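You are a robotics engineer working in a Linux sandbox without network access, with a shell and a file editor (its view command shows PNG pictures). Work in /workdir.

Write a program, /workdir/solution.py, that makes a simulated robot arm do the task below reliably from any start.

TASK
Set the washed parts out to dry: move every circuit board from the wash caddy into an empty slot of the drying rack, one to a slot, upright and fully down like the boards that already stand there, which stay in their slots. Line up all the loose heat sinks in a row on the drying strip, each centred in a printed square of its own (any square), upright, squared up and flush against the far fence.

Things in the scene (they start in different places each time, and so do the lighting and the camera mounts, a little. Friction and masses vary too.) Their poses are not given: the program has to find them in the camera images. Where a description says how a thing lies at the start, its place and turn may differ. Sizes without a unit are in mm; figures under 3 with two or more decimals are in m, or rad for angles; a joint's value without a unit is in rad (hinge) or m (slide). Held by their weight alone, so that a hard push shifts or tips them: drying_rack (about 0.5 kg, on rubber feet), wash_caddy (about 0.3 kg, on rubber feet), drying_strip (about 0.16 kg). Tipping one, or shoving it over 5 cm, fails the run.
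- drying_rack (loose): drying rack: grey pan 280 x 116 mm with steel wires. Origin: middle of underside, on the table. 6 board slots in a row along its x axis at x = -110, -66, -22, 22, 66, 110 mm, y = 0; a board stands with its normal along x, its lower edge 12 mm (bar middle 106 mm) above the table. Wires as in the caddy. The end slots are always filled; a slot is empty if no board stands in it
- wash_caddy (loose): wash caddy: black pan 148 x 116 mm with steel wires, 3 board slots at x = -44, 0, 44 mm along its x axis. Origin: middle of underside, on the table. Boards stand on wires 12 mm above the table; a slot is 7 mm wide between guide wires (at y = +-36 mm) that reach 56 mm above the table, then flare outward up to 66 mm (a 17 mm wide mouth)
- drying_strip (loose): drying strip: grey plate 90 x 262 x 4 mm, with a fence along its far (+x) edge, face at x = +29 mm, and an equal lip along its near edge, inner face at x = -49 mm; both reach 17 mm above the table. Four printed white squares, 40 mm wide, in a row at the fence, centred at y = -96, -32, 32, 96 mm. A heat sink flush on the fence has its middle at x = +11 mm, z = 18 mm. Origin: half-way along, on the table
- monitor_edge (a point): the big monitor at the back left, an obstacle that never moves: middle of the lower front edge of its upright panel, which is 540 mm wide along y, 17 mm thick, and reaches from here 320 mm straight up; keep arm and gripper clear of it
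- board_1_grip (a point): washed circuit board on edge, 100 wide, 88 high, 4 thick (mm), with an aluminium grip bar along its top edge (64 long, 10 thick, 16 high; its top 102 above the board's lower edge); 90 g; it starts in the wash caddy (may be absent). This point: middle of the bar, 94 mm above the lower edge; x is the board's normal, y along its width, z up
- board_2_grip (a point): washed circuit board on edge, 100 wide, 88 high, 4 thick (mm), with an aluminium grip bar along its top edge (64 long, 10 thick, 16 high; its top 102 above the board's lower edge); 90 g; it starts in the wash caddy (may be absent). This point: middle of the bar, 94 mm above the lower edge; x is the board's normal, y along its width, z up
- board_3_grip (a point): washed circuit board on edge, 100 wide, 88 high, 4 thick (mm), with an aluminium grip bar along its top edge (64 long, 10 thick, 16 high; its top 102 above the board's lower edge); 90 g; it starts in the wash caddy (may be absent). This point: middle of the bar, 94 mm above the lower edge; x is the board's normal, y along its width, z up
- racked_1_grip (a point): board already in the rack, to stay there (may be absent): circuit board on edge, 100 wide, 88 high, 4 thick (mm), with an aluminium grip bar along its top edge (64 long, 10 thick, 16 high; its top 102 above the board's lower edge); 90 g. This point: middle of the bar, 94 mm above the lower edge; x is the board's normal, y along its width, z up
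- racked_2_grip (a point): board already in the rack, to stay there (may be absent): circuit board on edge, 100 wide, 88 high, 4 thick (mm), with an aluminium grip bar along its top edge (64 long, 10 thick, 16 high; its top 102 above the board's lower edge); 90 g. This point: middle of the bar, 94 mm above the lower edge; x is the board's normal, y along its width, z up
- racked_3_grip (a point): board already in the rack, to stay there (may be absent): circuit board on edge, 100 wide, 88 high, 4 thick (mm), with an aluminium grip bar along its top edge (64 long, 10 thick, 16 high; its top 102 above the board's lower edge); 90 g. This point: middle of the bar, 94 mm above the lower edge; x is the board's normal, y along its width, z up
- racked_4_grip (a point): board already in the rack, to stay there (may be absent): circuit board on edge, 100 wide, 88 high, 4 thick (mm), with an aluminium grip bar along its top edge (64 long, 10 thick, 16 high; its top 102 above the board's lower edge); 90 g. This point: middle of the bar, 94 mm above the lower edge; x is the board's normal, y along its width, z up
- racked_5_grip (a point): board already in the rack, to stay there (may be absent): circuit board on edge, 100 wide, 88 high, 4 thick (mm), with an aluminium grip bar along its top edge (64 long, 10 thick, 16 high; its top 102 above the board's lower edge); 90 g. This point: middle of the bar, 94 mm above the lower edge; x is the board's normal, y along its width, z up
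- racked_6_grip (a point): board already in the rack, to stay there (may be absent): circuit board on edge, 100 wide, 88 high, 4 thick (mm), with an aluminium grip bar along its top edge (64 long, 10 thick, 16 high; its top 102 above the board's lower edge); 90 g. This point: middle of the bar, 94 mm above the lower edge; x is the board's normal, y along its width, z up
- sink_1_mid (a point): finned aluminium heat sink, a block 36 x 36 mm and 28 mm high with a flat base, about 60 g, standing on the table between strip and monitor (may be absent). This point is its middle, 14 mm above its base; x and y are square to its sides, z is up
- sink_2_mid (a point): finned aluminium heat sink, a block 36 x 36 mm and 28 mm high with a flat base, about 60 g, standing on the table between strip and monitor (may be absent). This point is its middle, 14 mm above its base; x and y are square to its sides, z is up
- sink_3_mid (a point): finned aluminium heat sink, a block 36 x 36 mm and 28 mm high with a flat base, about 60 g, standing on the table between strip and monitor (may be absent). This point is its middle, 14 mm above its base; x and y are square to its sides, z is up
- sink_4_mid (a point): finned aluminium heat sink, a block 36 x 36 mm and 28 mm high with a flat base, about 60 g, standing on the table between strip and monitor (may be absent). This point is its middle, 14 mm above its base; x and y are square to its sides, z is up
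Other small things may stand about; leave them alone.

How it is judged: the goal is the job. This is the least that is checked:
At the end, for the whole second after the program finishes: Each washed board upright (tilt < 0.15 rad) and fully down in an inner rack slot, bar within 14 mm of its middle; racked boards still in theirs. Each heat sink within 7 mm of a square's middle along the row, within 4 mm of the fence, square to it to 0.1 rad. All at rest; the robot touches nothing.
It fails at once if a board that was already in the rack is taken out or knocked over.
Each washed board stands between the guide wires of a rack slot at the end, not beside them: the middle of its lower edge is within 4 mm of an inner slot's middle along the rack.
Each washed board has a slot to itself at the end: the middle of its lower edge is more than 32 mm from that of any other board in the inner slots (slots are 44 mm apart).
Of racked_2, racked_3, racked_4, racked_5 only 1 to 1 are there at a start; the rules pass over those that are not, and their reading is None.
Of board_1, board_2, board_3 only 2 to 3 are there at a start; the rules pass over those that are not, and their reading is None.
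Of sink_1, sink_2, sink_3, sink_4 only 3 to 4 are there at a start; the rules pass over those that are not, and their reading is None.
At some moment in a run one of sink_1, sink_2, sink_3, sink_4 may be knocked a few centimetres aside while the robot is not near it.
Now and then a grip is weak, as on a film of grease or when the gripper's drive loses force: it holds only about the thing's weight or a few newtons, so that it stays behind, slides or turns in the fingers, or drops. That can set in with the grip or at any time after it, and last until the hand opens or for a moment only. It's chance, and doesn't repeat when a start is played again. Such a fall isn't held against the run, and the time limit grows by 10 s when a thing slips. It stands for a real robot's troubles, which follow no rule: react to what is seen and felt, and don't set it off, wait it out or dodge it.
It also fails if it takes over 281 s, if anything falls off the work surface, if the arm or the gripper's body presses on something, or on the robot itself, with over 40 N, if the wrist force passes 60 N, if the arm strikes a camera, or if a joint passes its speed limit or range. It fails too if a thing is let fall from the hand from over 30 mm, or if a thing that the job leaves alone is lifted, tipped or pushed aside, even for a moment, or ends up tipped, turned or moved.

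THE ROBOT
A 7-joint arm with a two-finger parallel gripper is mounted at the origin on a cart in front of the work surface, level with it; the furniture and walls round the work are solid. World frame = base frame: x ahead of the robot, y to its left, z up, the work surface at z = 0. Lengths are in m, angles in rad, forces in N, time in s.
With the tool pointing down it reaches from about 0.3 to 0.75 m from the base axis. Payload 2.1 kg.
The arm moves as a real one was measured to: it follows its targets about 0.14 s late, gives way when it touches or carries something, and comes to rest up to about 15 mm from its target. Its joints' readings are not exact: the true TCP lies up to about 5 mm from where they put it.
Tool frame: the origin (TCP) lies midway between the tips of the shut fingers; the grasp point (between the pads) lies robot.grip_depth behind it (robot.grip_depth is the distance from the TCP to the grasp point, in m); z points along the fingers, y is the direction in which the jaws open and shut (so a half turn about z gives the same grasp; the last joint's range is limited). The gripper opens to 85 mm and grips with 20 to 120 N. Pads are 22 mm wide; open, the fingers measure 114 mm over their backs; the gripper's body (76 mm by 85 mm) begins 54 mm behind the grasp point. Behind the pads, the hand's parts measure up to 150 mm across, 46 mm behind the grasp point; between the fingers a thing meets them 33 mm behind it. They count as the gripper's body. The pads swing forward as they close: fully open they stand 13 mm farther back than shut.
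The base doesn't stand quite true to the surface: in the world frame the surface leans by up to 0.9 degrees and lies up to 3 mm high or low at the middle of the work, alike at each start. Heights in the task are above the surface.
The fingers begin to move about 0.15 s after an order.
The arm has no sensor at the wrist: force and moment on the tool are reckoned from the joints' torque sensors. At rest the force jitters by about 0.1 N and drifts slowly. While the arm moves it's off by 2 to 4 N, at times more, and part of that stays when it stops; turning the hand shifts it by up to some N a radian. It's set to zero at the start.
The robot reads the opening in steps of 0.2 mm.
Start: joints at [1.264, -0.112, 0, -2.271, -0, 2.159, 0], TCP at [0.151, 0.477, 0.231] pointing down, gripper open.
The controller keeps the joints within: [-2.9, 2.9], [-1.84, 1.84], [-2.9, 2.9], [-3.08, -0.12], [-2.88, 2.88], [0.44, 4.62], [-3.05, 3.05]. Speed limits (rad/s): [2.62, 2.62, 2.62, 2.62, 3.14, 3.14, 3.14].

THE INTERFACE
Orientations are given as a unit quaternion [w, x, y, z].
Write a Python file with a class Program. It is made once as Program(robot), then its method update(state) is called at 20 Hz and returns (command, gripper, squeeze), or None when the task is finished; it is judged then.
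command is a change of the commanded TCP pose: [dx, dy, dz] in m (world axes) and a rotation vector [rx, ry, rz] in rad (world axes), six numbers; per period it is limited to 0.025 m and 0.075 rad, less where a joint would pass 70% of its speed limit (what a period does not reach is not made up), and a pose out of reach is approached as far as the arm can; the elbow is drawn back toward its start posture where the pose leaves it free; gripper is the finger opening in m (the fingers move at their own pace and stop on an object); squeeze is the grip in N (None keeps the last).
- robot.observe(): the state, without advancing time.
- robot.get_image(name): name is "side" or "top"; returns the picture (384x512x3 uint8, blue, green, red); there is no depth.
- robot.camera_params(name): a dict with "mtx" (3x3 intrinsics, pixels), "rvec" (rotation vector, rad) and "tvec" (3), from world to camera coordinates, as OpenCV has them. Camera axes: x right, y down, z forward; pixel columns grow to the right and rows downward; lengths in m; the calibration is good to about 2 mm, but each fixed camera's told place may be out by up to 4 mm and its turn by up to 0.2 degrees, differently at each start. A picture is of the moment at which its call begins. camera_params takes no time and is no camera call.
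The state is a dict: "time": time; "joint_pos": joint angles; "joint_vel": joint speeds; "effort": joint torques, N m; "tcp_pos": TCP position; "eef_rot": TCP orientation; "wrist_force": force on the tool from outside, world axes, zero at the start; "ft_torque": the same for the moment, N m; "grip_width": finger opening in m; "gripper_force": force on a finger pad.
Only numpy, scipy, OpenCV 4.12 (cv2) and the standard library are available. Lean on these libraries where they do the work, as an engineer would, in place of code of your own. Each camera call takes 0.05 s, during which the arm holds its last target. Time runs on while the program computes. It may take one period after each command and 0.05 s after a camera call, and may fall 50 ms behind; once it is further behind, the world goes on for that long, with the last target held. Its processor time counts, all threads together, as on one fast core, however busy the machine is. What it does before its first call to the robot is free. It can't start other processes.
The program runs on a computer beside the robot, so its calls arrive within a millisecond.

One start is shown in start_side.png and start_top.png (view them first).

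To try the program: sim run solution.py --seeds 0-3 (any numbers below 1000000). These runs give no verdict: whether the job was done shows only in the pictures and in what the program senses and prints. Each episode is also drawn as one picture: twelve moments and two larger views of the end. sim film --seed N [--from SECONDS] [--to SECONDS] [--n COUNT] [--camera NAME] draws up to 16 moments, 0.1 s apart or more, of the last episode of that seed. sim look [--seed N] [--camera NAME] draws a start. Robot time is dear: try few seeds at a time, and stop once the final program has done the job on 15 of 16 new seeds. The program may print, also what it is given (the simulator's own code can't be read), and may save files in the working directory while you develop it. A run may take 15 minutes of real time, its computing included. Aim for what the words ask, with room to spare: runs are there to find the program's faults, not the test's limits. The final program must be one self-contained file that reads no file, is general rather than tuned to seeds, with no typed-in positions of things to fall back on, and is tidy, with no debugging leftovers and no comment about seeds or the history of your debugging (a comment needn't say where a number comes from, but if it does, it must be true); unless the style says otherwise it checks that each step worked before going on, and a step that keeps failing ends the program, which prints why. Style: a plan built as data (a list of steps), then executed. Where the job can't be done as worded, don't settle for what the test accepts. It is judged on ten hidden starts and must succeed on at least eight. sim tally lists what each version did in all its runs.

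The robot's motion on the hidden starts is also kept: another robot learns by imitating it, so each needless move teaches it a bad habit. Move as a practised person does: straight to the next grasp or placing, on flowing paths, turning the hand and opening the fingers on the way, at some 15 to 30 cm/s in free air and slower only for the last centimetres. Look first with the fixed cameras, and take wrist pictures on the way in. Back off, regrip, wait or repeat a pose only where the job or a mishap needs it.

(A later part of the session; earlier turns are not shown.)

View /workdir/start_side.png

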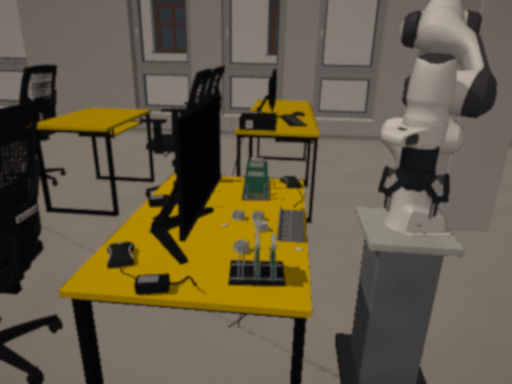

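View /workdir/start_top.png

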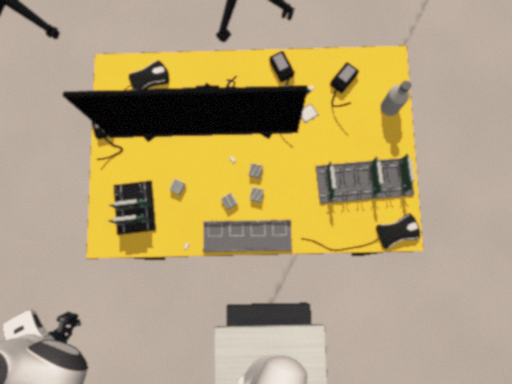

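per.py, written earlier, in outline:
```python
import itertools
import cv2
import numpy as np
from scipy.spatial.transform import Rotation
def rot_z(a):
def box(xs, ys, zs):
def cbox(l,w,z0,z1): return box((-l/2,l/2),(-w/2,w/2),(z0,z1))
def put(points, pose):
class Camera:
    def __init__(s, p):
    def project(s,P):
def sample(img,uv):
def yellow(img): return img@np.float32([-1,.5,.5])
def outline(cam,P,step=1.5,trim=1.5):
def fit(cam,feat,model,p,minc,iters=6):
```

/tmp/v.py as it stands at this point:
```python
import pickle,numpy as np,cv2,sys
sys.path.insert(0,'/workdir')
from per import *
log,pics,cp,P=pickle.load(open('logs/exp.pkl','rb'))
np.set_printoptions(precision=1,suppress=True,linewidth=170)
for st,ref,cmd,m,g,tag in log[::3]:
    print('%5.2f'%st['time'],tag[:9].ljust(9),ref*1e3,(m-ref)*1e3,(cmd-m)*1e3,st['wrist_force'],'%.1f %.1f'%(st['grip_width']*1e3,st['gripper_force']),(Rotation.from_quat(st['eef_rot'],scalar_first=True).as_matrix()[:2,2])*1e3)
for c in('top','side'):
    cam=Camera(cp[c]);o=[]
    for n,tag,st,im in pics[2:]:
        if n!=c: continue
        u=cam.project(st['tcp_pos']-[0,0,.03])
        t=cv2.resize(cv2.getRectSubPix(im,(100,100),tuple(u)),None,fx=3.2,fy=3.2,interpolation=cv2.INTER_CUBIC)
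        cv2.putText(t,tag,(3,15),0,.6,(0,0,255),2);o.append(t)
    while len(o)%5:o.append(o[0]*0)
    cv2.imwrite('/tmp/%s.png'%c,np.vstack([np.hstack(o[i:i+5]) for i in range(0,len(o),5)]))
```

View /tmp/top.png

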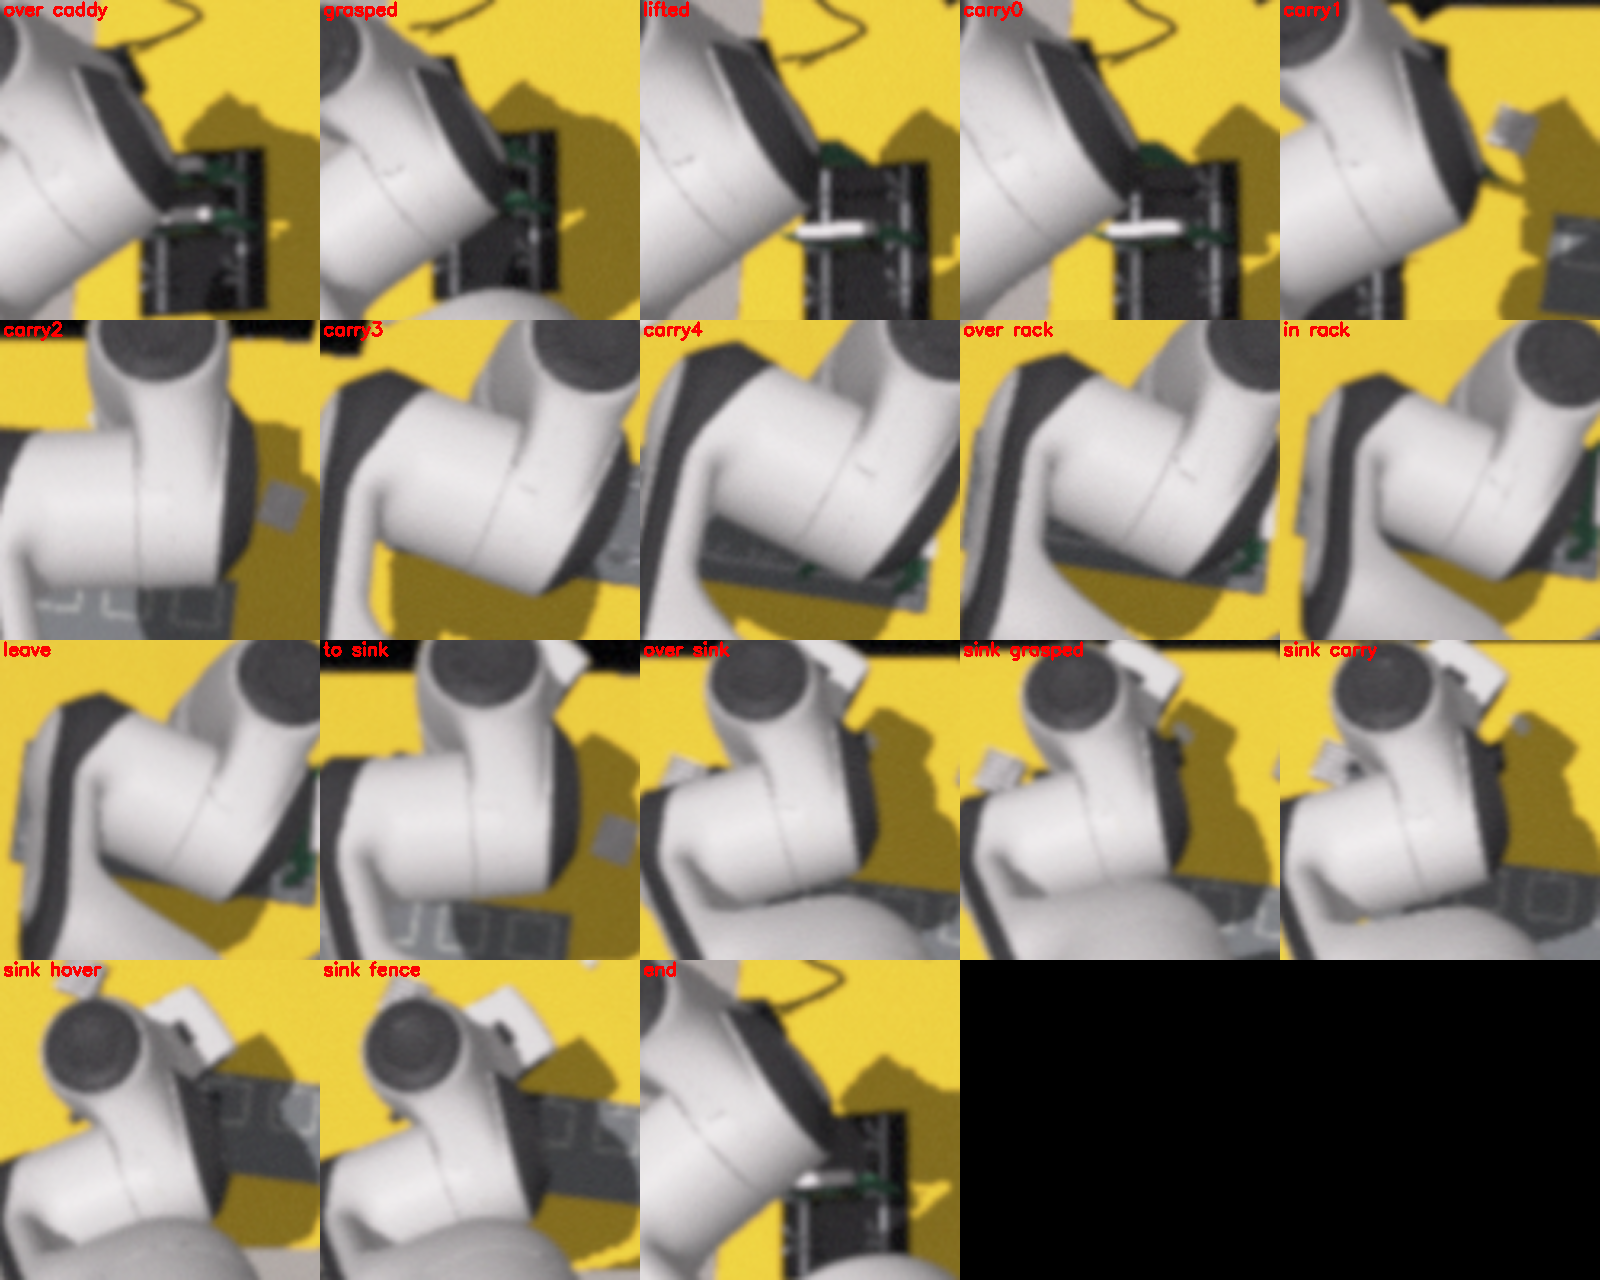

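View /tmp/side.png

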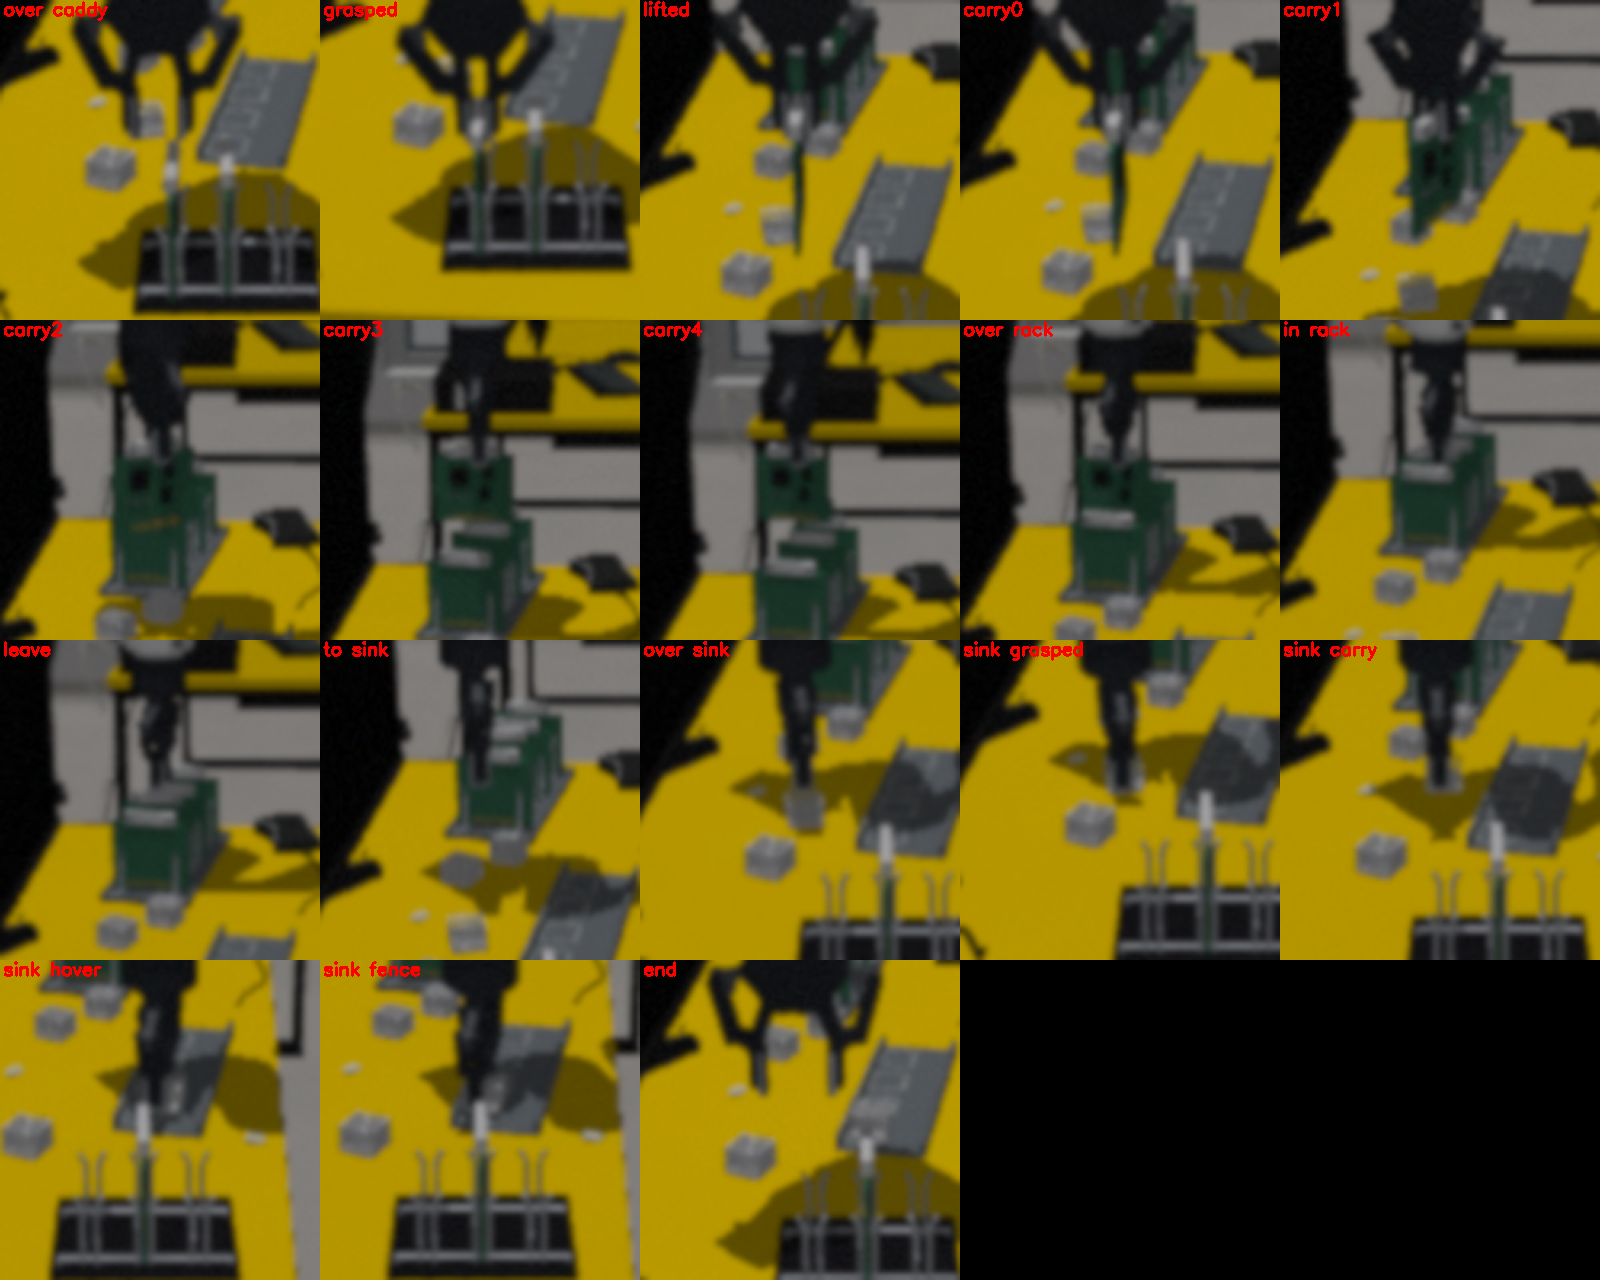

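```bash
cd /workdir; cat > kin.py <<'E'
import numpy as np
from scipy.spatial.transform import Rotation
DH=[(0,.333,0),(0,0,-np.pi/2),(0,.316,np.pi/2),(.0825,0,np.pi/2),(-.0825,.384,-np.pi/2),(0,0,np.pi/2),(.088,0,np.pi/2)]
def frames(q):
    T=np.eye(4);o=[]
    for (a,d,al),t in zip(DH,q):
        c,s,ca,sa=np.cos(t),np.sin(t),np.cos(al),np.sin(al)
        T=T@np.array([[c,-s,0,a],[s*ca,c*ca,-sa,-sa*d],[s*sa,c*sa,ca,ca*d],[0,0,0,1]]);o.append(T)
    return np.array(o)
def jac(q,p):
    F=frames(q);z=F[:,:3,2]
    return np.vstack([np.cross(z,p-F[:,:3,3]).T,z.T])
E
cat > /tmp/id.py <<'E'
import pickle,sys;sys.path.insert(0,'/workdir')
from kin import *
from per import *
np.set_printoptions(precision=4,suppress=True,linewidth=170)
log,pics,cp,P=pickle.load(open('logs/exp.pkl','rb'))
for i in (0,100,300,500):
    st=log[i][0];F=frames(st['joint_pos'])[-1];R=Rotation.from_quat(st['eef_rot'],scalar_first=True).as_matrix()
    print(F[:3,:3].T@(st['tcp_pos']-F[:3,3]),Rotation.from_matrix(F[:3,:3].T@R).as_rotvec(),st['joint_pos'])
t=np.array([l[0]['time'] for l in log]);qd=np.array([l[0]['joint_vel'] for l in log]);q=np.array([l[0]['joint_pos'] for l in log])
qdd=np.gradient(qd,t,axis=0)
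cmd=np.array([l[2] for l in log])
for lagn in(1,2):
  for v0 in (.005,.02,.05):
    A=[];b=[]
    for i in range(3,len(log)-1):
        if t[i]-t[i-3]>.16 or 15.7<t[i]<16.7 or 28.6<t[i]<29: continue
        st=log[i][0];J=jac(q[i],st['tcp_pos']);c=cmd[i-lagn]
        R=Rotation.from_quat(st['eef_rot'],scalar_first=True).as_matrix()
        e=np.r_[c[:3]-st['tcp_pos'],Rotation.from_matrix(rot_z(c[3])@np.diag([1,-1,-1])@R.T).as_rotvec()]
        w=np.array([1,1,1,.3,.3,.1])[:,None]
        A.append(w*np.hstack([J*qd[i],J*np.tanh(qd[i]/v0),J*qdd[i],J]));b.append(e*w[:,0])
    A=np.vstack(A);b=np.concatenate(b);x=np.linalg.lstsq(A,b,rcond=1e-4)[0]
    print(lagn,v0,(b-A@x).reshape(-1,6).std(0)*1e3);print(x.reshape(4,7))
import glob
for f in sorted(glob.glob('data/d*')):
    d=pickle.load(open(f,'rb'));cam=Camera(d['top_p']);Y=yellow(np.mean(d['top'],0).astype(np.float32));o=[]
    for c in([.648,.1],[.387,.24]):
        g=np.stack(np.meshgrid(np.arange(-.025,.025,.001)+c[0],np.arange(-.025,.025,.001)+c[1],[.005]),-1)[:,:,0]
        y=sample(Y,cam.project(g));w=np.maximum(np.median(y)*.6-y,0);o+=list((g[...,:2]*w[...,None]).sum((0,1))/w.sum()*1e3)
    print(np.round(o,1),d['state']['joint_pos'])
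E
python3 /tmp/id.py
```

```text
[-0.     -0.      0.2804] [ 0. -0. -0.] [ 1.264  -0.111  -0.0011 -2.2702  0.      2.1591 -0.    ]
[0.     0.     0.2804] [0. 0. 0.] [ 0.7284  0.5759 -0.0573 -1.6903  0.0455  2.2596 -0.9989]
[ 0.     -0.      0.2804] [0. 0. 0.] [-0.3487  0.4624 -0.0592 -1.8799  0.0456  2.3344 -0.2844]
[-0.     -0.      0.2804] [ 0. -0.  0.] [ 0.3828  0.3501  0.0055 -2.3095 -0.0168  2.6622  0.5289]
1 0.005 [3.8662 2.1777 3.2465 1.923  2.177  0.7609]
[[ 0.1156  0.1782  0.1163  0.1812  0.1514  0.2199  0.1423]
 [ 0.0036  0.0026  0.002   0.002   0.0123  0.0009  0.0126]
 [ 0.0123  0.0167  0.0091  0.0138  0.0009  0.0132  0.0051]
 [-0.0022 -0.0064  0.0022  0.0004 -0.0004 -0.0026  0.0045]]
1 0.02 [3.8893 2.1468 3.2467 1.8701 2.2233 0.8018]
[[ 0.1138  0.1774  0.1156  0.1806  0.0656  0.2224  0.139 ]
 [ 0.0043  0.0028  0.0023  0.0021  0.021   0.0001  0.0156]
 [ 0.0123  0.0168  0.0093  0.014   0.0011  0.0133  0.005 ]
 [-0.0014 -0.0063  0.0012  0.0005  0.0001 -0.0025  0.0047]]
1 0.05 [3.9035 2.1199 3.2943 1.8928 2.2593 0.837 ]
[[ 0.1088  0.1776  0.1147  0.1805 -0.1027  0.226   0.1372]
 [ 0.0057  0.0028  0.0026  0.002   0.0435 -0.0012  0.0171]
 [ 0.0123  0.0168  0.0087  0.0141  0.0006  0.0134  0.0049]
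 [-0.0015 -0.0061  0.0011  0.0005 -0.0004 -0.0023  0.0053]]
2 0.005 [3.5388 2.0718 2.9901 1.8934 2.0601 0.7497]
[[ 0.0709  0.1372  0.0707  0.1393  0.1139  0.1721  0.0929]
 [ 0.0031  0.0022  0.0016  0.0017  0.012   0.0012  0.0126]
 [ 0.0091  0.0108  0.0046  0.008  -0.0019  0.0073 -0.0005]
 [-0.0018 -0.006   0.0016  0.001  -0.0001 -0.0031  0.0043]]
2 0.02 [3.5654 2.0501 2.9831 1.8469 2.1036 0.795 ]
[[ 0.0693  0.1365  0.0703  0.1388  0.0308  0.1741  0.0896]
 [ 0.0037  0.0024  0.0018  0.0017  0.0205  0.0006  0.0156]
 [ 0.009   0.0109  0.0047  0.0082 -0.0017  0.0074 -0.0005]
 [-0.0011 -0.0059  0.0007  0.0011  0.0003 -0.003   0.0046]]
2 0.05 [3.5854 2.0312 3.0142 1.8662 2.1436 0.8341]
[[ 0.0647  0.1366  0.0701  0.1386 -0.1312  0.177   0.0879]
 [ 0.005   0.0024  0.002   0.0017  0.0422 -0.0003  0.017 ]
 [ 0.009   0.0109  0.0042  0.0083 -0.0022  0.0075 -0.0006]
 [-0.0011 -0.0058  0.0006  0.0012 -0.0001 -0.0029  0.0052]]
[647.5  99.7 388.5 240. ] [ 1.264  -0.111  -0.0011 -2.2702  0.      2.1591  0.    ]
[648.  100.7 388.5 241. ] [ 1.264  -0.111  -0.0011 -2.2702 -0.      2.1591  0.    ]
[644.   96.3 384.8 236. ] [ 1.264  -0.111  -0.0011 -2.2702  0.      2.1591  0.    ]
[640.9 104.3 382.3 244.5] [ 1.264  -0.111  -0.0011 -2.2702  0.      2.1591 -0.    ]
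[639.3  99.7 381.6 240.1] [ 1.264  -0.111  -0.0011 -2.2702  0.      2.1591 -0.    ]
[643.1  99.4 384.7 239.6] [ 1.264  -0.111  -0.0011 -2.2702  0.      2.1591 -0.    ]
[645.3  98.7 385.4 238.4] [ 1.264  -0.111  -0.0011 -2.2702 -0.      2.1591 -0.    ]
[646.2 101.  386.7 240. ] [ 1.264  -0.111  -0.0011 -2.2702  0.      2.1591 -0.    ]
[643.5  98.9 384.2 239.1] [ 1.264  -0.111  -0.0011 -2.2702  0.      2.1591  0.    ]
[649.6 100.8 390.5 241.2] [ 1.264  -0.111  -0.0011 -2.2702 -0.      2.1591  0.    ]
```

```bash
cd /workdir; cat > /tmp/id.py <<'E'
import pickle,sys;sys.path.insert(0,'/workdir')
from kin import *
from per import *
np.set_printoptions(precision=3,suppress=True,linewidth=170)
log,pics,cp,P=pickle.load(open('logs/exp.pkl','rb'))
t=np.array([l[0]['time'] for l in log]);q=np.array([l[0]['joint_pos'] for l in log])
qd=np.gradient(q,t,axis=0);qd2=np.array([l[0]['joint_vel'] for l in log]);print((qd-qd2).std(0),qd.std(0))
qdd=np.gradient(qd,t,axis=0)
cmd=np.array([l[2] for l in log])
def play(q,w):
    z=np.zeros(7);o=[]
    for d in np.diff(q,axis=0,prepend=q[:1]):
        z=z+(np.sign(d)-z)*(1-np.exp(-abs(d)/w));o.append(z)
    return np.array(o)
Kq=np.diag([40,30,50,25,35,25,10.])
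for lag in(.05,.1):
 for kx in(0,400,750):
  for w0 in (.0003,.002,.008):
    A=[];b=[];Z=play(q,w0)
    for i in range(3,len(log)-1):
        if 15.7<t[i]<16.7 or 28.6<t[i]<29: continue
        st=log[i][0];J=jac(q[i],st['tcp_pos']);c=np.array([np.interp(t[i]-lag,t,cmd[:,k]) for k in range(4)])
        R=Rotation.from_quat(st['eef_rot'],scalar_first=True).as_matrix()
        e=np.r_[c[:3]-st['tcp_pos'],Rotation.from_matrix(rot_z(c[3])@np.diag([1,-1,-1])@R.T).as_rotvec()]
        w=np.array([1,1,1,.3,.3,.1])[:,None]
        C=J@np.linalg.inv(Kq+J.T@np.diag([kx]*3+[15*(kx>0)]*3)@J)
        held=4.5<t[i]<16.5
        A.append(w*np.hstack([C*qd[i],C*Z[i],C*qdd[i],C,(J@qd[i])[:,None],(J@qdd[i])[:,None],(C@J[2]*held)[:,None]]));b.append(e*w[:,0])
    A=np.vstack(A);b=np.concatenate(b);x=np.linalg.lstsq(A,b,rcond=1e-5)[0]
    print(lag,kx,w0,(b-A@x).reshape(-1,6).std(0)*1e3,x[28:])
    if w0==.002:print(x[:28].reshape(4,7))
E
python3 /tmp/id.py
```

```text
[0.002 0.003 0.002 0.003 0.002 0.003 0.007] [0.131 0.187 0.082 0.19  0.032 0.133 0.288]
0.05 0 0.0003 [3.892 2.216 3.261 1.776 1.83  0.701] [0.149 0.011 0.076]
0.05 0 0.002 [3.904 2.29  3.312 1.781 1.843 0.801] [0.153 0.012 0.071]
[[-1.301  0.994 -2.113  0.926  1.835  1.647 -0.052]
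 [ 0.141  0.046  0.08   0.025  0.271  0.048  0.108]
 [ 0.061  0.184 -0.034  0.078 -0.264  0.064 -0.057]
 [-0.035 -0.185  0.031 -0.003 -0.029 -0.091  0.036]]
0.05 0 0.008 [3.874 2.334 3.388 1.75  1.851 0.856] [0.157 0.012 0.07 ]
0.05 400 0.0003 [2.682 1.993 2.236 1.552 1.529 0.737] [0.127 0.014 0.906]
0.05 400 0.002 [2.822 2.087 2.449 1.541 1.57  0.831] [0.128 0.014 0.863]
[[-0.873  3.021  2.049  4.472  5.922  0.332  0.294]
 [ 0.484  0.9   -0.596  0.365  0.445  0.221  0.263]
 [-0.116  0.798 -0.378 -0.146 -0.417 -0.2   -0.158]
 [-0.483 -1.332 -0.046  0.568 -0.099  0.153  0.082]]
0.05 400 0.008 [2.97  2.158 2.675 1.498 1.594 0.886] [0.128 0.014 0.864]
0.05 750 0.0003 [3.11  2.126 2.253 1.838 1.968 0.64 ] [0.138 0.015 1.354]
0.05 750 0.002 [3.217 2.194 2.455 1.821 1.986 0.73 ] [0.138 0.015 1.312]
[[-2.692  3.127 -4.804  3.366  5.414  0.239  0.166]
 [ 0.664  1.291 -1.209  0.38   0.437  0.185  0.302]
 [-0.233  1.057  0.34  -0.248 -0.262 -0.225 -0.182]
 [-0.372 -2.185 -0.525  1.184  0.015  0.347  0.046]]
0.05 750 0.008 [3.34  2.233 2.679 1.782 1.966 0.781] [0.139 0.014 1.344]
0.1 0 0.0003 [3.57  2.034 2.991 1.691 1.712 0.688] [0.102 0.006 0.076]
0.1 0 0.002 [3.591 2.114 3.013 1.695 1.733 0.795] [0.106 0.007 0.071]
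[[-1.305  1.101 -2.231  1.     1.889  1.619 -0.077]
 [ 0.133  0.05   0.076  0.028  0.289  0.061  0.109]
 [ 0.121  0.15  -0.072  0.051 -0.206  0.034 -0.061]
 [-0.014 -0.175  0.005  0.012 -0.013 -0.103  0.034]]
0.1 0 0.008 [3.561 2.169 3.083 1.658 1.748 0.856] [0.11  0.007 0.071]
0.1 400 0.0003 [2.366 1.779 1.865 1.553 1.428 0.695] [0.084 0.01  0.89 ]
0.1 400 0.002 [2.512 1.874 2.047 1.55  1.473 0.794] [0.084 0.01  0.848]
[[-2.184  3.107 -1.029  4.214  5.897  0.166  0.182]
 [ 0.516  0.901 -0.503  0.405  0.489  0.24   0.264]
 [ 0.102  0.537 -0.858 -0.262 -0.414 -0.231 -0.178]
 [-0.38  -1.346 -0.17   0.617 -0.023  0.15   0.075]]
0.1 400 0.008 [2.684 1.955 2.298 1.508 1.498 0.857] [0.085 0.01  0.849]
0.1 750 0.0003 [2.813 1.97  1.881 1.876 1.911 0.625] [0.094 0.01  1.32 ]
0.1 750 0.002 [2.921 2.043 2.055 1.863 1.931 0.718] [0.094 0.01  1.277]
[[-3.923  3.426 -8.482  3.107  5.418  0.065  0.076]
 [ 0.712  1.284 -1.072  0.424  0.484  0.205  0.303]
 [-0.006  0.721  0.045 -0.304 -0.219 -0.259 -0.201]
 [-0.256 -2.223 -0.64   1.268  0.095  0.36   0.038]]
0.1 750 0.008 [3.059 2.087 2.301 1.822 1.905 0.775] [0.094 0.01  1.306]
```

```bash
cd /workdir; cat kin.py > exp2.py; cat >> exp2.py <<'E'
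import pickle
def smooth(u):
    u=min(max(u,0),1); return u**3*(10-15*u+6*u*u)
def orient(p): return Rotation.from_euler('ZYX',[p[3],0,np.pi])
class Program:
    def __init__(s,robot):
        s.r=robot;s.log=[];st=s.st=robot.observe()
        s.base=np.r_[st['tcp_pos'],1.263];s.cp=st['tcp_pos'].copy();s.cr=orient(s.base);s.moves=[];s.I=np.zeros(6);s.gen=s.run();s.e=np.zeros(6);s.k=(.7,3,0,0)
    def ref(s,t): return s.base+sum(d*smooth((t-a)/T) for a,T,d in s.moves)
    def go(s,p,T,delay=0):
        d=np.nan_to_num(np.array(p,float)-s.ref(1e9));s.moves.append((s.st['time']+delay,T,d))
    def wait(s,T):
        t=s.st['time']+T
        while s.st['time']<t-1e-6: yield
    def run(s):
        N=np.nan
        s.go([.46,.1,.15,0],2.5);yield from s.wait(2.8)
        for k in[(.7,3,0,0),(1.5,4,.1,0),(2.5,7,.2,0),(1.5,4,.1,1)]:
            s.k=k;o=[]
            for p,T in(([.56,-.2,N,.3],2.),([.46,.1,N,0],2.)):
                s.go([N,N,.2,N],.7);s.go(p,T,.2);s.go([N,N,.15,N],1.,T-.3);n=len(s.log);yield from s.wait(T+1.2)
                E=np.array(s.log[n:])*1e3
                print(k,'max',abs(E).max(0).round(1));print(E[-24::3].round(1).T)
    def update(s,st):
        s.st=st
        try: next(s.gen)
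        except StopIteration: return None
        t=st['time'];kp,ki,kd,ff=s.k
        m=(s.ref(t-.12)+s.ref(t-.19)+s.ref(t-.26))/3
        e=np.r_[m[:3]-st['tcp_pos'],(orient(m)*Rotation.from_quat(st['eef_rot'],scalar_first=True).inv()).as_rotvec()]
        s.I=np.clip(s.I+ki*.05*e,-.03,.03);u=kp*e+s.I+kd*(e-s.e)/.05;s.e=e;s.log.append(e)
        if ff:
            J=jac(st['joint_pos'],st['tcp_pos']);v=(s.ref(t-.05)-s.ref(t-.15))/.1;qd=np.linalg.pinv(J)@np.r_[v[:3],0,0,v[3]]
            u=u+J@(np.array([.003,.0025,.002,.002,.008,.002,.012])*np.tanh(qd/.01)+qd*np.array([-.045,.02,-.045,.02,0,.04,-.025]))
        r=s.ref(t);d=r[:3]+u[:3]-s.cp;d*=min(1,.0249/(np.linalg.norm(d)+1e-9));s.cp=s.cp+d
        w=(Rotation.from_rotvec(u[3:])*orient(r)*s.cr.inv()).as_rotvec();w*=min(1,.074/(np.linalg.norm(w)+1e-9));s.cr=Rotation.from_rotvec(w)*s.cr
        return np.r_[d,w],.085,None
np.set_printoptions(suppress=True,linewidth=150)
E
sim run exp2.py --seeds 1
```

```text
seed 1: ran (29.7 s)
  peaks (forces smoothed over 0.04 s; joint_speed as a share of its limit): {'wrist_N': 9.09, 'joint_speed': 0.55}
  printed:
    (0.7, 3, 0, 0) max [ 6.   4.1  8.7 12.8 11.4 12. ]
    [[  0.1  -0.4   0.   -3.6  -3.6  -1.6  -2.2  -2.8]
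     [  1.6   0.4  -1.3  -0.3   0.5   0.3   0.2  -0.1]
     [  0.2   0.2  -0.5  -1.8   0.5   2.5   2.    2.3]
     [  7.2   5.3   1.6   3.2   3.3   1.3  -1.1  -3.9]
     [ -2.8  -5.3 -11.4  -7.4  -7.8  -8.2  -4.3  -2.1]
     [  2.1   0.9  -0.8  -1.9  -1.5  -0.5   0.1   0.3]]
    (0.7, 3, 0, 0) max [ 4.8  4.5  6.8 13.3 12.3 10.4]
    [[ 0.8  1.   3.5  4.8  3.2  2.2  1.8  1.4]
     [ 1.7  2.5  3.8  3.2  1.4  0.6  0.5 -0.2]
     [-0.4 -2.  -4.2 -5.  -1.6  2.7  2.8  2.4]
     [11.6  7.4  6.2  4.2  1.  -1.3 -2.1 -2.7]
     [ 0.7  4.   8.2  9.3  3.6 -2.8 -3.  -1.7]
     [-5.8 -3.7 -1.4 -0.1  0.2  1.   1.6  1.5]]
    (1.5, 4, 0.1, 0) max [ 2.8  1.9  4.   9.6  8.3 10.4]
    [[ 0.1  0.2 -0.6 -2.2 -1.7 -1.8 -1.2 -1. ]
     [ 0.9 -0.1  0.5 -0.2  0.4  0.2 -0.2  0. ]
     [ 0.2 -0.2 -0.8 -0.5  1.2 -0.4 -0.1  0.4]
     [ 6.6  2.3  3.8  1.7  1.8  1.4 -0.2 -1.5]
     [-2.4 -4.1 -5.  -8.1 -4.8 -2.5 -2.  -1. ]
     [-0.   0.6  0.6 -2.2 -0.7 -1.3 -1.2 -0.2]]
    (1.5, 4, 0.1, 0) max [3.8 1.9 5.7 8.6 8.7 6.6]
    [[ 1.3  1.3  3.   3.   1.5  0.8  1.2  0.8]
     [ 0.8  1.6  1.8  1.  -0.  -0.3 -0.5 -0. ]
     [-0.2 -1.4 -3.8 -2.4  0.5 -0.1 -1.  -0.8]
     [ 5.2  4.3  2.8 -0.7 -5.5 -4.7 -4.2 -3.1]
     [-0.5  1.9  7.   3.2 -1.8 -0.4 -0.5  0.3]
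     [-3.3 -0.9 -0.9  1.2  3.6  2.5  2.2  2.3]]
    (2.5, 7, 0.2, 0) max [17.6 35.8 29.1 14.  37.2 45. ]
    [[ -1.6 -12.2   9.8  -6.8  -6.6  -7.8  17.6  -3.5]
     [ -6.3  -4.4  15.2  11.4 -21.6   8.5  28.6 -11.7]
     [ 16.6 -20.9 -23.2   9.7  20.7 -10.6  -5.4  12.5]
     [ -4.1   8.4  -5.9   8.  -14.   11.8  -9.2  -1.7]
     [-28.8  30.5 -16.1   7.1 -34.7  22.5 -12.6  10.7]
     [-13.9  -1.6   2.5  -8.1   0.8  -7.4  16.7 -27.6]]
    (2.5, 7, 0.2, 0) max [23.8 55.9 19.8 17.1 38.5 34.5]
    [[  1.3   3.1  -2.5  -5.9  -3.1  10.   -1.5 -15.3]
     [ 24.2 -17.3  -9.4  17.8 -15.6 -20.4  21.3   7.4]
     [ -9.9  -4.6  14.3  -4.5 -17.1   9.3  17.9  -4.4]
     [  5.3   1.9   0.3  -1.1  -1.2  -2.5  -2.   -5.1]
     [ 23.5  -5.3  -8.4 -13.   18.5  -4.7  -5.5  27.4]
     [  1.8  -0.7  -4.6  34.5 -26.4  14.7   2.3   4.6]]
    (1.5, 4, 0.1, 1) max [16.3 28.9 11.5  8.9 17.2 17.9]
    [[-0.1  0.3 -0.4 -2.3 -0.4 -1.3 -1.  -0.7]
     [-0.6  3.6  2.8 -0.4  2.5 -0.1  0.5  1.1]
     [ 1.2 -0.8  0.4  1.2  1.2 -0.2 -0.4 -0.2]
     [ 0.   0.2 -0.7 -0.2  0.5 -0.7 -1.  -2.4]
     [ 5.9  7.3  6.2  1.3  2.9  3.6  3.9  4.1]
     [ 0.2  3.7  0.6 -4.6  0.9 -3.9 -2.6 -1.1]]
    (1.5, 4, 0.1, 1) max [ 3.   3.5  3.9  7.3 10.5  4.5]
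    [[ 0.4  1.1  2.6  1.9  1.5  0.5  0.8  0.9]
     [-0.5 -0.6 -1.1 -0.4 -0.2 -0.8 -0.4 -0.7]
     [ 0.1 -0.7 -2.4 -1.3  1.4 -0.2 -1.3 -1.4]
     [ 6.1  3.4  2.1 -1.7 -1.4 -1.5 -1.9 -2.2]
     [ 1.2  1.9  8.5  6.   0.1  3.6  2.5  2.7]
     [ 0.6 -2.2 -2.4  2.9  1.1 -0.3  0.5 -0.5]]
seed 1 drawn, picture: /workdir/pics/film_12_1.png
1 run
```

```bash
cd /workdir; cat > /tmp/v.py <<'E'
import pickle,numpy as np,cv2,sys
sys.path.insert(0,'/workdir')
from per import *
from kin import *
from scipy.optimize import least_squares
log,pics,cp,P=pickle.load(open('logs/exp.pkl','rb'))
np.set_printoptions(precision=1,suppress=True,linewidth=170)
cam=Camera(cp['top']);o=[];D=[]
a=np.linspace(0,2*np.pi,16,endpoint=False);C=np.c_[np.cos(a),np.sin(a),0*a]
for n,tag,st,im in pics[2:]:
    if n!='top':continue
    R=Rotation.from_quat(st['eef_rot'],scalar_first=True).as_matrix();c=st['tcp_pos']-R[:,2]*.36
    u=cam.project(c)
    t=cv2.resize(cv2.getRectSubPix(im,(70,70),tuple(u)),None,fx=4,fy=4,interpolation=cv2.INTER_CUBIC);o.append(t)
    g=np.float32(im)[...,1:].mean(2)
    try:
        p,e,k=fit(cam,g,lambda p:c+C*p[2]+[p[0],p[1],0],[0,0,.037],50,25)
        print(tag,c*1e3,p*1e3,round(e,2),round(k,2))
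    except Exception as e: print(tag,e)
im=[p for p in pics if p[0]=='top'][-1][3]
o.append(cv2.resize(cv2.getRectSubPix(im,(35,35),tuple(cam.project([.49,.195,.02]))),None,fx=8,fy=8,interpolation=cv2.INTER_CUBIC))
o.append(cv2.resize(cv2.getRectSubPix(pics[0][3],(35,35),tuple(cam.project([.49,.195,.02]))),None,fx=8,fy=8,interpolation=cv2.INTER_CUBIC))
cv2.imwrite('/tmp/top.png',np.vstack([np.hstack(o[i:i+5]) for i in range(0,len(o),5)]))
E
python3 /tmp/v.py
```

View /tmp/top.png

```text
over caddy [528.7 438.4 495.6] [ 3.9 -5.4 31.3] 0.31 1.0
grasped [527.6 424.8 450. ] [ 4.9 -6.  31.3] 0.33 1.0
lifted [530.6 423.2 584.5] [ 4.9 -6.2 31.3] 0.37 1.0
carry0 [533.6 419.6 579.6] [ 4.3 -5.8 31.2] 0.5 1.0
carry1 [548.6 297.6 581.3] [ 5.3 -2.8 33.5] 0.15 0.73
carry2 [561.8  37.9 580.8] [ 3.4 -1.6 33.3] 0.11 0.62
carry3 [ 566.2 -177.   582.7] [-2.3  1.7 35.1] 0.13 0.59
carry4 [ 585.1 -244.8  579.4] [ 0.2 -0.4 32. ] 0.4 1.0
over rack [ 586.8 -251.   514. ] [ 2.  -1.9 34.2] 0.1 0.66
in rack [ 584.4 -250.8  449.7] [-4.1  2.7 35.6] 0.08 0.58
leave [ 585.4 -250.7  465.8] [-4.2  2.6 35.5] 0.13 0.59
to sink [585.5  44.9 511.5] [ 3.5 -2.7 33.7] 0.11 0.66
over sink [592.9 154.7 406.8] [ 3.8 -3.1 33.7] 0.11 0.68
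sink grasped [591.1 162.1 366.3] [ 2.9 -3.5 33. ] 0.13 0.77
sink carry [572.9 172.3 413.8] [ 3.1 -3.3 32.8] 0.15 0.77
sink hover [478.  197.3 379.5] [ 3.3 -2.6 33. ] 0.13 1.0
sink fence [493.4 200.5 378.2] [ 3.1 -2.6 32.9] 0.13 1.0
end [533.3 427.  517.7] [ 5.2 -6.2 31.5] 0.34 1.0
```

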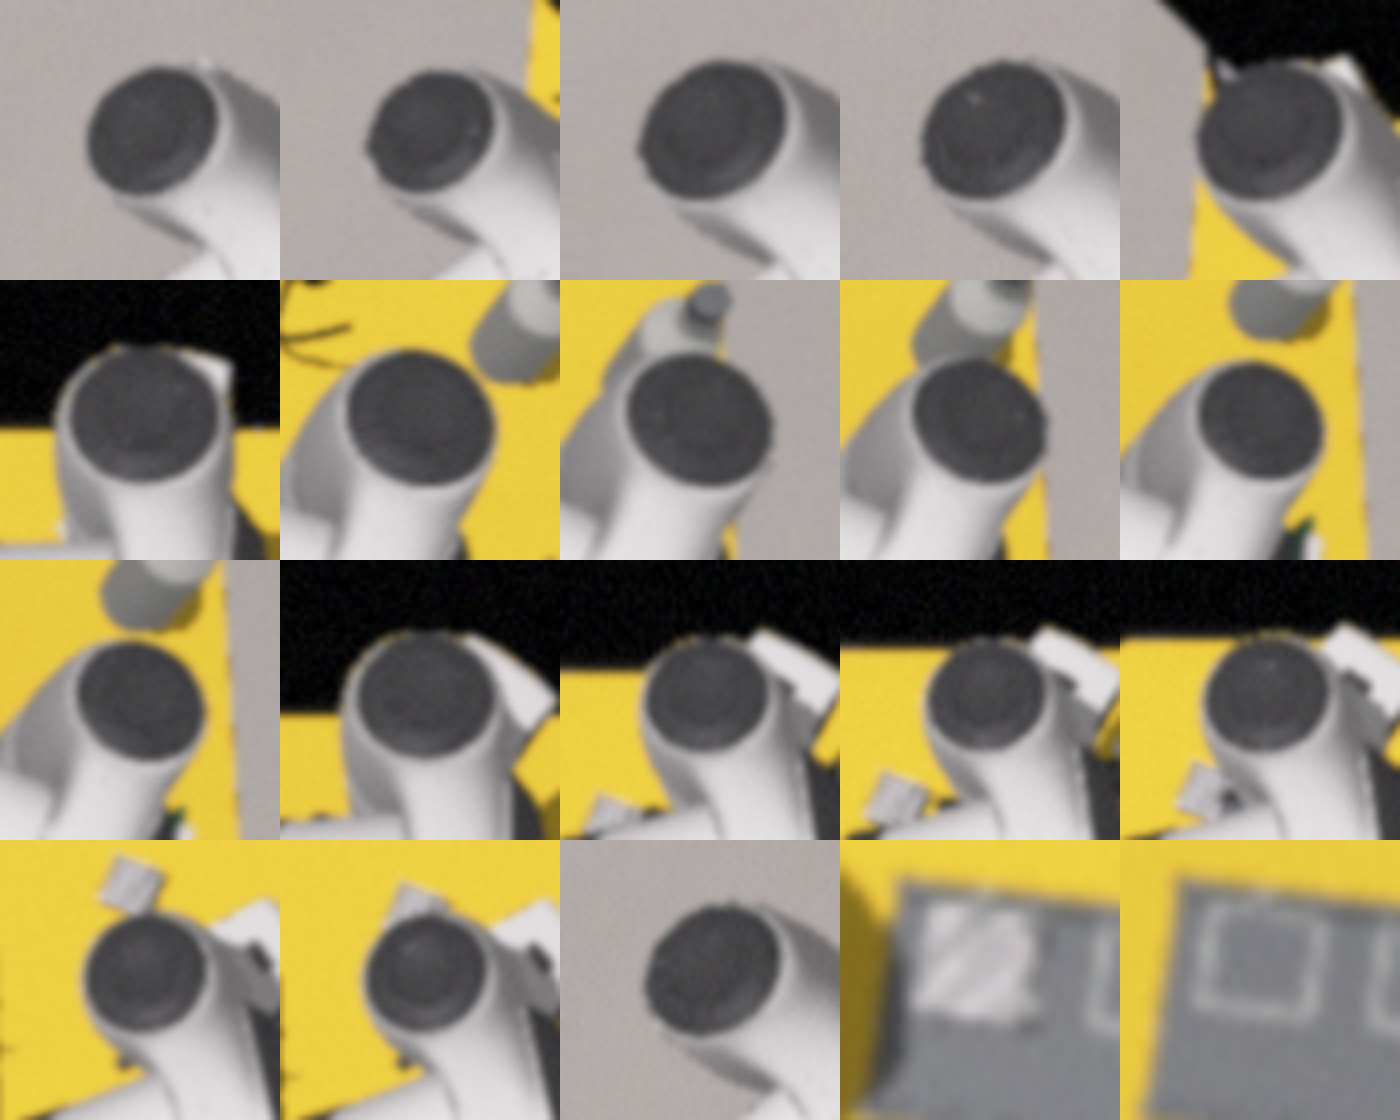

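```bash
cd /workdir; cat > /tmp/cap.py <<'E'
import pickle,numpy as np,cv2,sys
sys.path.insert(0,'/workdir')
from per import *
from kin import *
from scipy.optimize import least_squares
log,pics,cp,P=pickle.load(open('logs/exp.pkl','rb'))
np.set_printoptions(precision=2,suppress=True,linewidth=170)
cam=Camera(cp['top'])
a=np.linspace(0,2*np.pi,40,endpoint=False)
def rim(g): return np.c_[g[0]+g[3]*np.cos(a),g[1]+g[5]*np.cos(a)+g[6]*np.cos(2*a),g[2]+g[4]*np.sin(a)]
D=[(tag,frames(st['joint_pos'])[5],np.float32(im)[...,1:].mean(2)) for n,tag,st,im in pics[2:] if n=='top']
g=np.array([.09,.075,0,.031,.035,0,0,0,0])
def pr(g,F): return cam.project(rim(g)@F[:3,:3].T+F[:3,3]+[g[7],g[8],0])
S=np.arange(-3,3.01,.25)
for it in range(12):
    M=[]
    for tag,F,im in D:
        uv=pr(g,F);t=np.roll(uv,-1,0)-np.roll(uv,1,0);n=np.c_[t[:,1],-t[:,0]];n/=np.linalg.norm(n,axis=1)[:,None];n*=np.sign(((uv-uv.mean(0))*n).sum(1))[:,None]
        p=sample(im,uv[:,None]+S[None,:,None]*n[:,None]);d=np.diff(p,axis=1);k=d.argmax(1)
        w=np.maximum(d-.5*d.max(1)[:,None],0);o=(w*(S[1:]-.125)).sum(1)/(w.sum(1)+1e-6);ok=d.max(1)>5
        M.append((uv+o[:,None]*n,n,ok))
    f=lambda g:np.concatenate([((pr(g,F)-e)*n).sum(1)*ok for (_,F,_),(e,n,ok) in zip(D,M)])
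    r=least_squares(f,g,loss='cauchy',f_scale=.2,x_scale=.001);g=r.x
print(g*1e3,np.median(abs(r.fun)))
for (tag,F,_),(e,n,ok) in zip(D,M):
    r=least_squares(lambda o:((pr(np.r_[g[:7],o],F)-e)*n).sum(1)*ok,g[7:],loss='cauchy',f_scale=.2,x_scale=.001);print(tag,r.x*1e3,ok.mean())
E
python3 /tmp/cap.py
```

```text
[87.27 72.87  4.07 33.77 33.28 -7.59 -0.4   4.38  1.34] 0.1678165173450506
over caddy [4.33 1.13] 1.0
grasped [4.31 1.26] 1.0
lifted [4.6  1.25] 1.0
carry0 [4.65 1.24] 1.0
carry1 [4.43 2.14] 0.825
carry2 [4.9 2.3] 0.825
carry3 [5.15 1.68] 1.0
carry4 [4.85 1.36] 1.0
over rack [4.14 1.19] 0.95
in rack [4.12 0.97] 1.0
leave [3.98 0.79] 1.0
to sink [4.32 1.11] 0.85
over sink [4.08 1.28] 0.8
sink grasped [3.71 1.44] 0.85
sink carry [4.1  1.58] 0.925
sink hover [4.16 2.45] 1.0
sink fence [4.17 2.33] 1.0
end [4.43 0.75] 1.0
```

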